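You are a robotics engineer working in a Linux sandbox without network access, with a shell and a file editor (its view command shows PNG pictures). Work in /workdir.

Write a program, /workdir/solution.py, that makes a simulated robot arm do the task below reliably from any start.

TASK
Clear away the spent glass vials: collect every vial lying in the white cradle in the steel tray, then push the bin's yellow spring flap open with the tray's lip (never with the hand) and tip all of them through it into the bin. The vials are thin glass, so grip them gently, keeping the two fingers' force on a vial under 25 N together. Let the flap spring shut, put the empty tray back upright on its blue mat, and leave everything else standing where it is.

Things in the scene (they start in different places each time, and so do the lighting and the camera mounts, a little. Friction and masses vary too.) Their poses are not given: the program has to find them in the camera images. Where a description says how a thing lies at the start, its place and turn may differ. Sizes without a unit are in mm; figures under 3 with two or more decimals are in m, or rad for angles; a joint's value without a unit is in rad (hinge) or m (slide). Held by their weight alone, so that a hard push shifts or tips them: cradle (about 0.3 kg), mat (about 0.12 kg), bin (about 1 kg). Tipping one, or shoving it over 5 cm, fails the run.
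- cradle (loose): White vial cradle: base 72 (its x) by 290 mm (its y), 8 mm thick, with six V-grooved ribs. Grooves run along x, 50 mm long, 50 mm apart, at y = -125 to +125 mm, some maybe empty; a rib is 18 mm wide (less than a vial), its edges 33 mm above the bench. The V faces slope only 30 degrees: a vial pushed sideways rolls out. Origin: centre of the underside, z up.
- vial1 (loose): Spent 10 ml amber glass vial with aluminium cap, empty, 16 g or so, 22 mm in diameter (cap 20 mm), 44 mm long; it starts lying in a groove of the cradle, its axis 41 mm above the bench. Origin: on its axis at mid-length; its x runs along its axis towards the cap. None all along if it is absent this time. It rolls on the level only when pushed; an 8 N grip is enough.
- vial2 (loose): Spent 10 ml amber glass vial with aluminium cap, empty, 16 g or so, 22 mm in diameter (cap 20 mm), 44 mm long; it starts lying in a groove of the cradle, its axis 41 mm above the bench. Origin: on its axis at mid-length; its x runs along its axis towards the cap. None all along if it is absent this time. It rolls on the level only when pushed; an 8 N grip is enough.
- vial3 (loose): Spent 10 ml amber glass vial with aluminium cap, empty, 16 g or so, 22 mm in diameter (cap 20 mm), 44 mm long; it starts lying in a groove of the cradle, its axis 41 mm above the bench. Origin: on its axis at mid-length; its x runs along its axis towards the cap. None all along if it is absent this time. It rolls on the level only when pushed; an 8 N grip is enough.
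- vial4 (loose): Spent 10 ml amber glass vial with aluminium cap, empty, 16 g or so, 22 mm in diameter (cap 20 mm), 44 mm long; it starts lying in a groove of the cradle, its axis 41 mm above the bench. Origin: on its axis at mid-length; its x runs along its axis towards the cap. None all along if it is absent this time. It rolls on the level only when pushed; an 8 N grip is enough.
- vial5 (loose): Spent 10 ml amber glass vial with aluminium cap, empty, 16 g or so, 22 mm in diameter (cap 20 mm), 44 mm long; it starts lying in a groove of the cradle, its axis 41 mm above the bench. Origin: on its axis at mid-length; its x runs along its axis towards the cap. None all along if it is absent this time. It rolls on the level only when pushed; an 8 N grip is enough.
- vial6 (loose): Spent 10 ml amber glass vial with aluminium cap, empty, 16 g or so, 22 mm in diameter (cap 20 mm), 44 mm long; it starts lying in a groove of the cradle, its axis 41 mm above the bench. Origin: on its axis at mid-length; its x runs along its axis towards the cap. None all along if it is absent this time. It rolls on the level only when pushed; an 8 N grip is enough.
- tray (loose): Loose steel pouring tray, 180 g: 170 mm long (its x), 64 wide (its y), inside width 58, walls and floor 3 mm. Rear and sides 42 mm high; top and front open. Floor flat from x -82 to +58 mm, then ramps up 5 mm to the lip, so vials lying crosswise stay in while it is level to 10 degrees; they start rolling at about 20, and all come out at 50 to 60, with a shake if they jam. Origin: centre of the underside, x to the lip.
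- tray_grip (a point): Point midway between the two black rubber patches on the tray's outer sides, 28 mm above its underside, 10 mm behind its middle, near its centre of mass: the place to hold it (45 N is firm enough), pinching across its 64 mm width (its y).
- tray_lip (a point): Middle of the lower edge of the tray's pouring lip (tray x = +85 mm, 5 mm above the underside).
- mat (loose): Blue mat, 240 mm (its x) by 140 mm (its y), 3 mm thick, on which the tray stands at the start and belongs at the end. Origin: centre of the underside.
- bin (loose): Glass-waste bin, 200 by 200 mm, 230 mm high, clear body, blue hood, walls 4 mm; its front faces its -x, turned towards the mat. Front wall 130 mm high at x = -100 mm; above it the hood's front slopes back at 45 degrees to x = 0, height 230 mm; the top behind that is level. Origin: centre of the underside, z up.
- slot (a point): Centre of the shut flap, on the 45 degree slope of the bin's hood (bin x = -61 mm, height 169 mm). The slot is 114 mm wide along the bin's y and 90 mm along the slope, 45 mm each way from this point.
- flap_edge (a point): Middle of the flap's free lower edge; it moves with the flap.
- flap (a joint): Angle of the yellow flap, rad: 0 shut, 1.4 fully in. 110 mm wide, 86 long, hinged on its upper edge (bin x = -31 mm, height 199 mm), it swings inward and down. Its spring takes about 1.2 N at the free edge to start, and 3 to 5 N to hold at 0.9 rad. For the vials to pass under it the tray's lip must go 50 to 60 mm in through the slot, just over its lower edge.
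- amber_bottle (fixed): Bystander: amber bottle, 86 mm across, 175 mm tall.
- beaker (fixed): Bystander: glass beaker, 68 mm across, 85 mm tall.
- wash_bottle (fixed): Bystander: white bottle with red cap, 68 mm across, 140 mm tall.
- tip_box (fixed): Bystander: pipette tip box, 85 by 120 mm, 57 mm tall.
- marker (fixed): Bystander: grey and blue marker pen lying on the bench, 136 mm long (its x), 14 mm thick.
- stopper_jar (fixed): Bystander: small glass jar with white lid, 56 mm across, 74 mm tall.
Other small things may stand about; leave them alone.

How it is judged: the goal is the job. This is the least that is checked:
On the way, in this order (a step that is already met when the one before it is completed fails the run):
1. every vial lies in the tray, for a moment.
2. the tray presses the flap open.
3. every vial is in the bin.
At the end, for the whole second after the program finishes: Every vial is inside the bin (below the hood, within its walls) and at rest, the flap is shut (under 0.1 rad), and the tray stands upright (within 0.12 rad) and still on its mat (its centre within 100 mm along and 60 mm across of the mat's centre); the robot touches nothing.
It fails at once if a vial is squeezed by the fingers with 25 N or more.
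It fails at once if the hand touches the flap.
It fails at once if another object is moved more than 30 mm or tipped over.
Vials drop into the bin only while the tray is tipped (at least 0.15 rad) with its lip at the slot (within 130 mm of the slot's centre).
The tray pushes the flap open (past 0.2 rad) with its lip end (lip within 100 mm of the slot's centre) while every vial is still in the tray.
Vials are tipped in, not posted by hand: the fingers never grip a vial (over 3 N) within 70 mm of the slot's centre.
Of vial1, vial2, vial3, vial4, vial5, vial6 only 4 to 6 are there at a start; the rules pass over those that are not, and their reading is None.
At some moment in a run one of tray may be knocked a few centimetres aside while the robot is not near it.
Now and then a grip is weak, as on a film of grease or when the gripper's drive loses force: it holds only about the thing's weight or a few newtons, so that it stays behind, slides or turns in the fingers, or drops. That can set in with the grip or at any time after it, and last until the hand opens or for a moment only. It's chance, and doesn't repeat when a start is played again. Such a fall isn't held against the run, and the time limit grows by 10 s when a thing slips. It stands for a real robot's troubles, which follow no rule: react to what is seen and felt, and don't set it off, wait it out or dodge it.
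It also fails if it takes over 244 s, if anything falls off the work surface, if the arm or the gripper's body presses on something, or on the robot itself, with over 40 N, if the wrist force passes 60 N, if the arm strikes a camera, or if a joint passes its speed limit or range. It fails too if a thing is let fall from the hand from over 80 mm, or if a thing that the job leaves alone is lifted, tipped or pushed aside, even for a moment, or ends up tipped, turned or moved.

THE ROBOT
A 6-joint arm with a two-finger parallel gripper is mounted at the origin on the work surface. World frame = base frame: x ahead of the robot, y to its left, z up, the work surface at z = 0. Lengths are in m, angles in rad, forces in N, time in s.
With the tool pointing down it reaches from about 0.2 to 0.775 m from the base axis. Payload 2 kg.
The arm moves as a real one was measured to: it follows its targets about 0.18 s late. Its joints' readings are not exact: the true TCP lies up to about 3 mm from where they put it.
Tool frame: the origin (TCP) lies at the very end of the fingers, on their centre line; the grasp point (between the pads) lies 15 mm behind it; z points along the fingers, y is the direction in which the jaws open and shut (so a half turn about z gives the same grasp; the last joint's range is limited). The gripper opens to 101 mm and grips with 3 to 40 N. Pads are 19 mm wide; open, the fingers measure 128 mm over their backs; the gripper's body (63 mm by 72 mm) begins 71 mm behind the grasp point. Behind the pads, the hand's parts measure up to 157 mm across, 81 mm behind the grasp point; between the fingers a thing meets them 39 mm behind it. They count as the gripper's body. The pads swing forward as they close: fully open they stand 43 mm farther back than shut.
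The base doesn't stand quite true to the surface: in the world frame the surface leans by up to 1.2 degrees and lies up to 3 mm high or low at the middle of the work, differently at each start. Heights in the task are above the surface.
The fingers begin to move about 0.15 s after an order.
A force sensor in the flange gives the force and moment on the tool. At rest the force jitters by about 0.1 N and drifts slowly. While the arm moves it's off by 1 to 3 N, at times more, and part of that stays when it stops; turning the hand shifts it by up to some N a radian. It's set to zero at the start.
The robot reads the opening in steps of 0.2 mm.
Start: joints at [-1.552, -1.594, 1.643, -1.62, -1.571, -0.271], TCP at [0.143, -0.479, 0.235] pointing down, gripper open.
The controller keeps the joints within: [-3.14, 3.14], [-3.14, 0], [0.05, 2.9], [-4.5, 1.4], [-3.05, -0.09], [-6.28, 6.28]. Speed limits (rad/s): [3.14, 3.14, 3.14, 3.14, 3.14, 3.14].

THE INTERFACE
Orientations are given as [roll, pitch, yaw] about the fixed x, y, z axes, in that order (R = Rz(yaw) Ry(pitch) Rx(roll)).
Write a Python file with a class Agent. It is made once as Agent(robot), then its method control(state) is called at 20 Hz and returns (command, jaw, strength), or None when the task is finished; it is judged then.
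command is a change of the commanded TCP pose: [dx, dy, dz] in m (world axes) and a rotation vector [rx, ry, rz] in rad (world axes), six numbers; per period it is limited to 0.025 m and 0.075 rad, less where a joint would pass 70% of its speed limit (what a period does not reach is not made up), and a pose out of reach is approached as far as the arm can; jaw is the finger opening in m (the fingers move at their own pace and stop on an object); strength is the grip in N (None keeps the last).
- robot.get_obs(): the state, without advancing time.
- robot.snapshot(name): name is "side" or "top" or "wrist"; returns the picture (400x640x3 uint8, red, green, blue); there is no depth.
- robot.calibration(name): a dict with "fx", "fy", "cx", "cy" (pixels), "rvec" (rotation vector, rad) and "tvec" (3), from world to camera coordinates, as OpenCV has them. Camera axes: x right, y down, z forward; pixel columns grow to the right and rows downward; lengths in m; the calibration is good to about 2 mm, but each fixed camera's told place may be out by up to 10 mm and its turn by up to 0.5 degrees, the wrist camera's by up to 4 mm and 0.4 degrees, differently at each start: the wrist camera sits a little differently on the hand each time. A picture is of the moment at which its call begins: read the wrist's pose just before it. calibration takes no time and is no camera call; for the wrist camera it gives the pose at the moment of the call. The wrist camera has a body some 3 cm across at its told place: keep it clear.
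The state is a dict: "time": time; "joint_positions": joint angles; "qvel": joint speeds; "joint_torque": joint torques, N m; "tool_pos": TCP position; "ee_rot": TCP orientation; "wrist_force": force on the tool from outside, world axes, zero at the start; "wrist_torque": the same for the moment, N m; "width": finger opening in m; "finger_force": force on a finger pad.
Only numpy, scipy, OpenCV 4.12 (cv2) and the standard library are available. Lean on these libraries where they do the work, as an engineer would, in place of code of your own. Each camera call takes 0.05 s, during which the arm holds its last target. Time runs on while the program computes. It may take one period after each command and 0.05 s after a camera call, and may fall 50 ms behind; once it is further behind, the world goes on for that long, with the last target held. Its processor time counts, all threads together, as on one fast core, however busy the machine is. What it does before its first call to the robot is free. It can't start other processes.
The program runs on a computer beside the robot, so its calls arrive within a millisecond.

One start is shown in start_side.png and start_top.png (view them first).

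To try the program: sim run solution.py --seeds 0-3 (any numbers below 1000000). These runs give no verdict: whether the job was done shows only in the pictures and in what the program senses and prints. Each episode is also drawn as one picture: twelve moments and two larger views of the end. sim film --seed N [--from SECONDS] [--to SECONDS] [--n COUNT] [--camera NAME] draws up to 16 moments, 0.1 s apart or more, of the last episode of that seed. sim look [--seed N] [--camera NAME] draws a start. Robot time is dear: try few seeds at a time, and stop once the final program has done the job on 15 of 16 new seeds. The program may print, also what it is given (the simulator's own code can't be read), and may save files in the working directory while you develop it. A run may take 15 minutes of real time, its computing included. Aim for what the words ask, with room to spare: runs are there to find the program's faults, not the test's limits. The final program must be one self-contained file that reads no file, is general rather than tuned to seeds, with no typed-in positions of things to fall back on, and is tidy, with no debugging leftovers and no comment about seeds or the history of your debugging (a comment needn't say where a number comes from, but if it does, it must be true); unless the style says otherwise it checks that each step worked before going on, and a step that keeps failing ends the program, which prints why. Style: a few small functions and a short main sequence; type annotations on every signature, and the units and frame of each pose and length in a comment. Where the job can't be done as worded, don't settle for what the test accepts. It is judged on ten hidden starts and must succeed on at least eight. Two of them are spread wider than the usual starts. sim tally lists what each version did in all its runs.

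View /workdir/start_side.png

View /workdir/start_top.png

```bash
cd /workdir; ls -la; sim --help; sim run --help; sim look --help; sim film --help; nproc; python3 -c "import cv2,scipy,numpy;print(cv2.__version__,scipy.__version__,numpy.__version__)"
```

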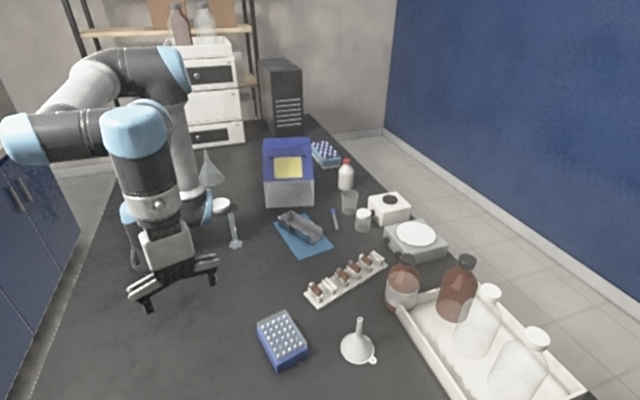

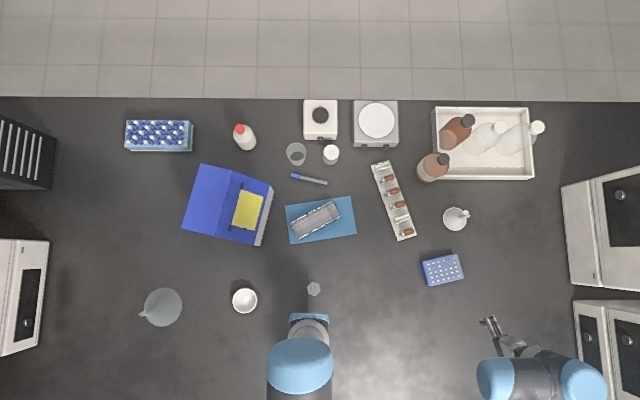

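```text
total 664
drwxr-xr-x  3 agent agent   4096 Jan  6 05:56 .
drwxr-xr-x 23 root  root    4096 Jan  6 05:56 ..
drwxr-xr-x  2 agent agent   4096 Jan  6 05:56 pics
-rw-r--r--  1 agent agent 347703 Jan  1  1970 start_side.png
-rw-r--r--  1 agent agent 316834 Jan  1  1970 start_top.png
usage: sim [-h] {run,look,film,tally} ...

positional arguments:
  {run,look,film,tally}

options:
  -h, --help            show this help message and exit
usage: sim run [-h] [--seeds SEEDS] [--film] program

positional arguments:
  program

options:
  -h, --help     show this help message and exit
  --seeds SEEDS
  --film
usage: sim look [-h] [--seed SEED] [--camera CAMERA]

options:
  -h, --help       show this help message and exit
  --seed SEED
  --camera CAMERA
usage: sim film [-h] [--seed SEED] [--from START] [--to STOP] [--n N]
                [--camera CAMERA]

options:
  -h, --help       show this help message and exit
  --seed SEED
  --from START
  --to STOP
  --n N
  --camera CAMERA
4
4.12.0 1.16.1 2.3.5
```

```bash
cd /workdir; for s in 0 1 2 3 4 5 6 7 8; do sim look --seed $s --camera top; done; sim look --seed 0 --camera wrist; ls pics; sim tally
```

```text
picture: /workdir/pics/look_1.png
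picture: /workdir/pics/look_2.png
picture: /workdir/pics/look_3.png
picture: /workdir/pics/look_4.png
picture: /workdir/pics/look_5.png
picture: /workdir/pics/look_6.png
picture: /workdir/pics/look_7.png
picture: /workdir/pics/look_8.png
picture: /workdir/pics/look_9.png
picture: /workdir/pics/look_10.png
look_1.png
look_10.png
look_2.png
look_3.png
look_4.png
look_5.png
look_6.png
look_7.png
look_8.png
look_9.png
no runs yet
```

```bash
cd /workdir; python3 -c "
import cv2,numpy as np
I=[cv2.imread(f'pics/look_{i}.png') for i in range(1,10)]
print(I[0].shape)
cv2.imwrite('m.png',np.vstack([np.hstack(I[i:i+3]) for i in (0,3,6)]))"
```

View /workdir/m.png

View /workdir/pics/look_10.png

```text
(400, 640, 3)
```

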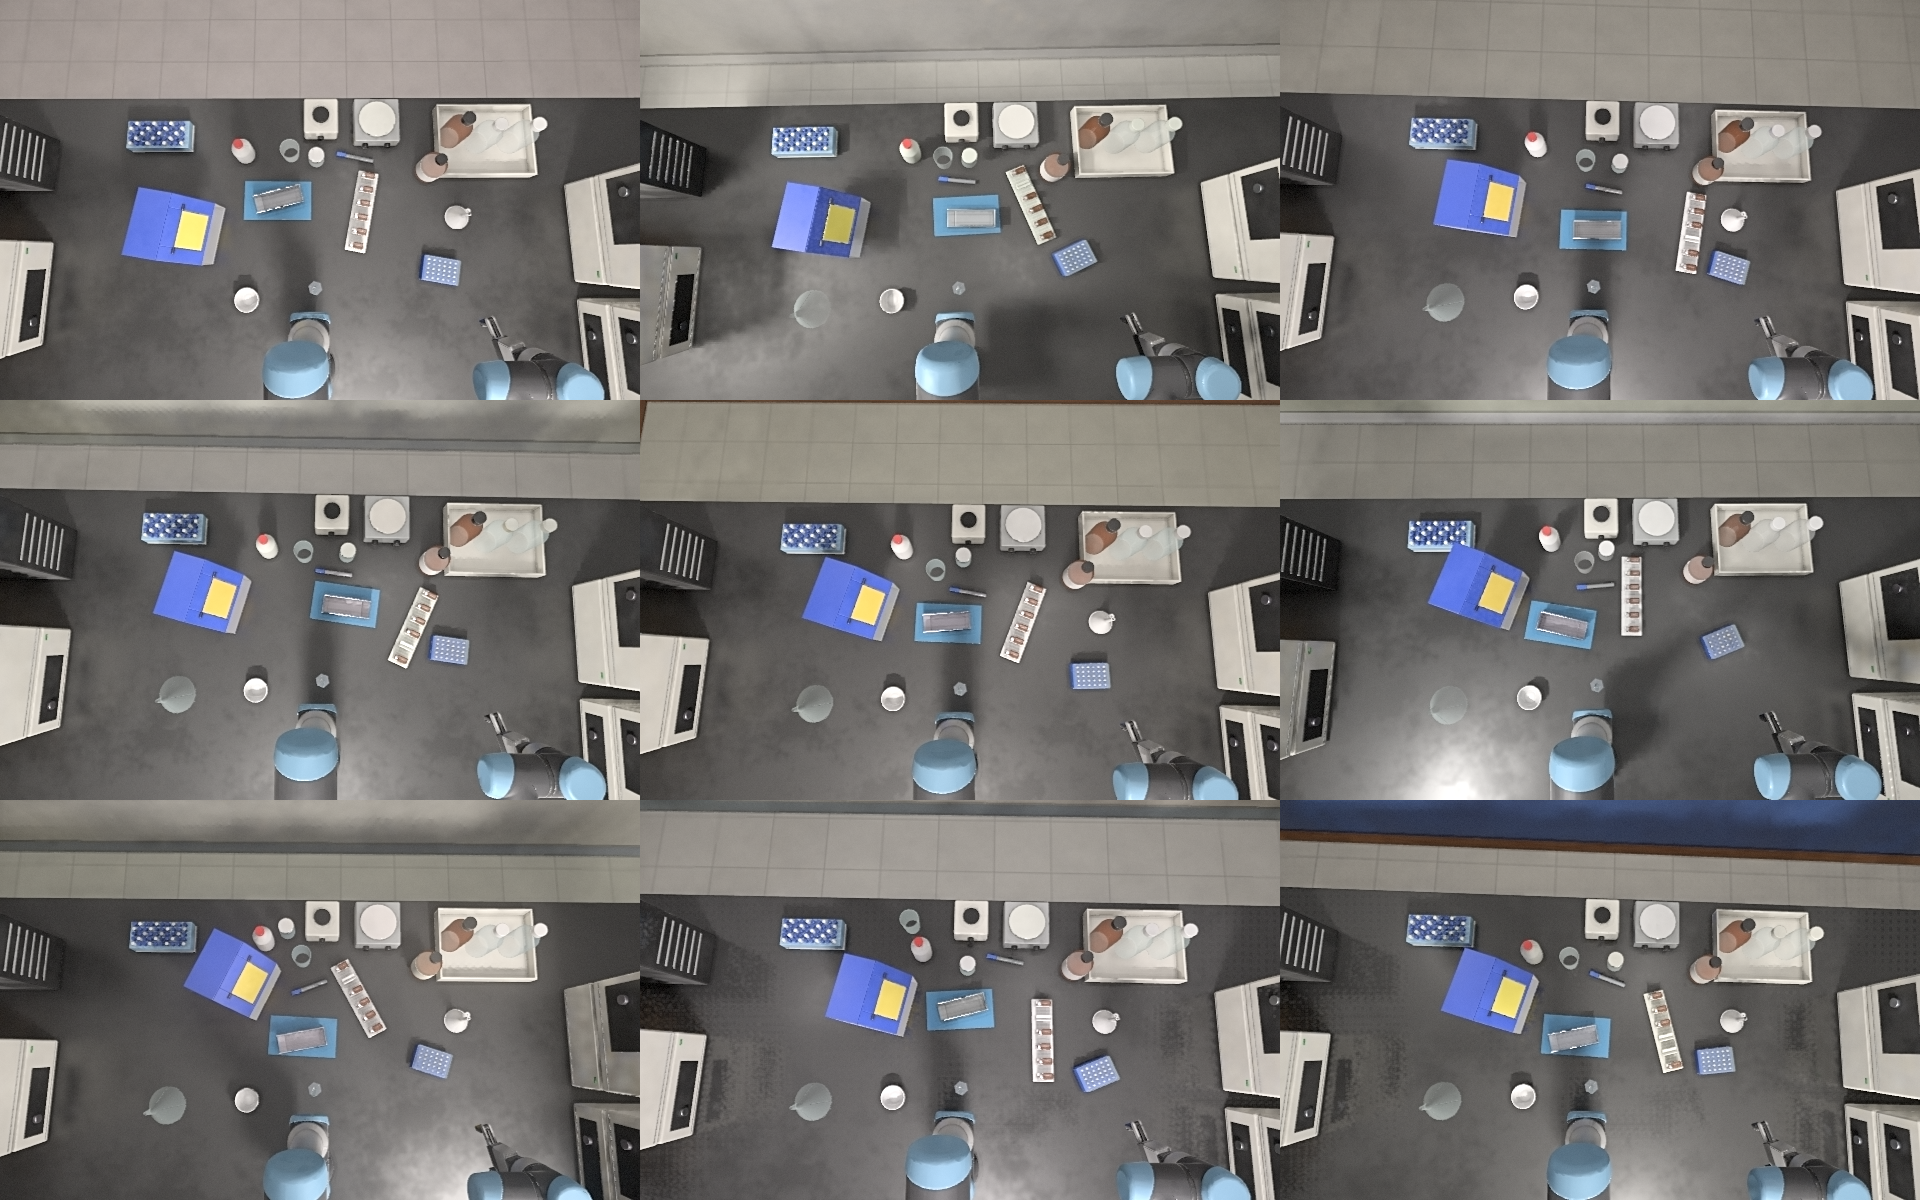

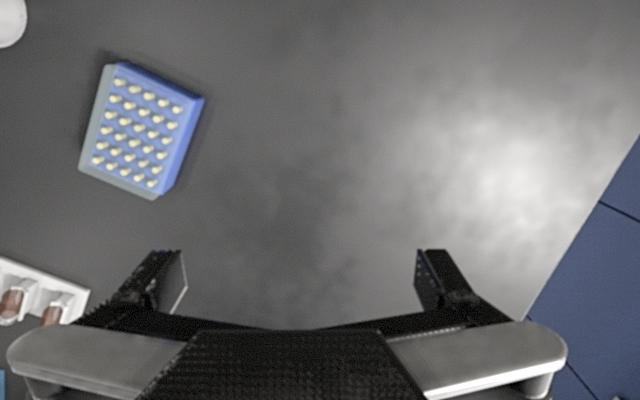

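```bash
cd /workdir; mkdir -p d; cat > probe0.py <<'E'
import numpy as np, cv2
from scipy.spatial.transform import Rotation as Rot
np.set_printoptions(precision=4,suppress=True)
class Agent:
    def __init__(s,robot):
        s.r=robot
        o=robot.get_obs(); print(o)
        R=Rot.from_euler('xyz',o['ee_rot']).as_matrix(); print(R)
        for n in ('top','side','wrist'):
            c=robot.calibration(n); print(n,c)
            Rc=cv2.Rodrigues(np.array(c['rvec'],float))[0]; p=-Rc.T@np.array(c['tvec'])
            print(p,Rc.T)
        print('in tool',R.T@(p-o['tool_pos']),R.T@Rc.T)
    def control(s,st): return None
E
sim run probe0.py --seeds 0
```

```text
seed 0: ran (1.3 s)
  peaks (forces smoothed over 0.04 s; joint_speed as a share of its limit): {'wrist_N': 0.02, 'joint_speed': 0.0}
  printed:
    {'time': 0.0, 'joint_positions': array([-1.5523, -1.5939,  1.6434, -1.6203, -1.5708, -0.2713]), 'qvel': array([ 0.0016, -0.0006, -0.0025, -0.0016, -0.0015, -0.0002]), 'joint_torque': array([ -0.1539, -21.1071, -22.5405,  -2.4362,  -0.0127,   0.0065]), 'tool_pos': array([ 0.1429, -0.4791,  0.235 ]), 'ee_rot': array([ 3.1416,  0.    , -1.281 ]), 'wrist_force': array([0., 0., 0.]), 'wrist_torque': array([-0.    , -0.0004,  0.0003]), 'finger_force': 0.0, 'width': 0.10089000000000001}
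    [[ 0.2858 -0.9583 -0.    ]
     [-0.9583 -0.2858  0.    ]
     [-0.      0.     -1.    ]]
    top {'fx': 353.5539531452788, 'fy': 353.5539531452788, 'cx': 320.70863188554614, 'cy': 198.39200786864976, 'rvec': array([ 2.1275, -2.1508,  0.1518]), 'tvec': array([-0.0233,  0.574 ,  1.1957])}
    [ 0.388  -0.0393  1.2679] [[-0.0102 -0.9887  0.1499]
     [-0.9999  0.0115  0.0079]
     [-0.0095 -0.1498 -0.9887]]
    side {'fx': 324.7819560883656, 'fy': 324.7819560883656, 'cx': 317.543468507006, 'cy': 195.77925639669593, 'rvec': array([ 2.095 , -0.3332,  0.1881]), 'tvec': array([-0.5392,  0.1913,  1.0857])}
    [ 0.2549 -0.9557  0.7265] [[ 0.9506 -0.1606  0.2657]
     [-0.3104 -0.4928  0.8129]
     [ 0.0003 -0.8552 -0.5183]]
    wrist {'fx': 344.05351930325634, 'fy': 344.05351930325634, 'cx': 320.9446704893206, 'cy': 195.1180206282395, 'rvec': array([-0.4385,  3.0005,  0.5784]), 'tvec': array([-0.0111,  0.3902,  0.5957])}
    [ 0.1563 -0.5624  0.408 ] [[-0.9582 -0.2657 -0.1062]
     [-0.2862  0.8895  0.3562]
     [-0.0002  0.3717 -0.9283]]
    in tool [ 0.0837  0.0109 -0.173 ] [[ 0.0004 -0.9283 -0.3717]
     [ 1.      0.0005 -0.    ]
     [ 0.0002 -0.3717  0.9283]]
1 run
```

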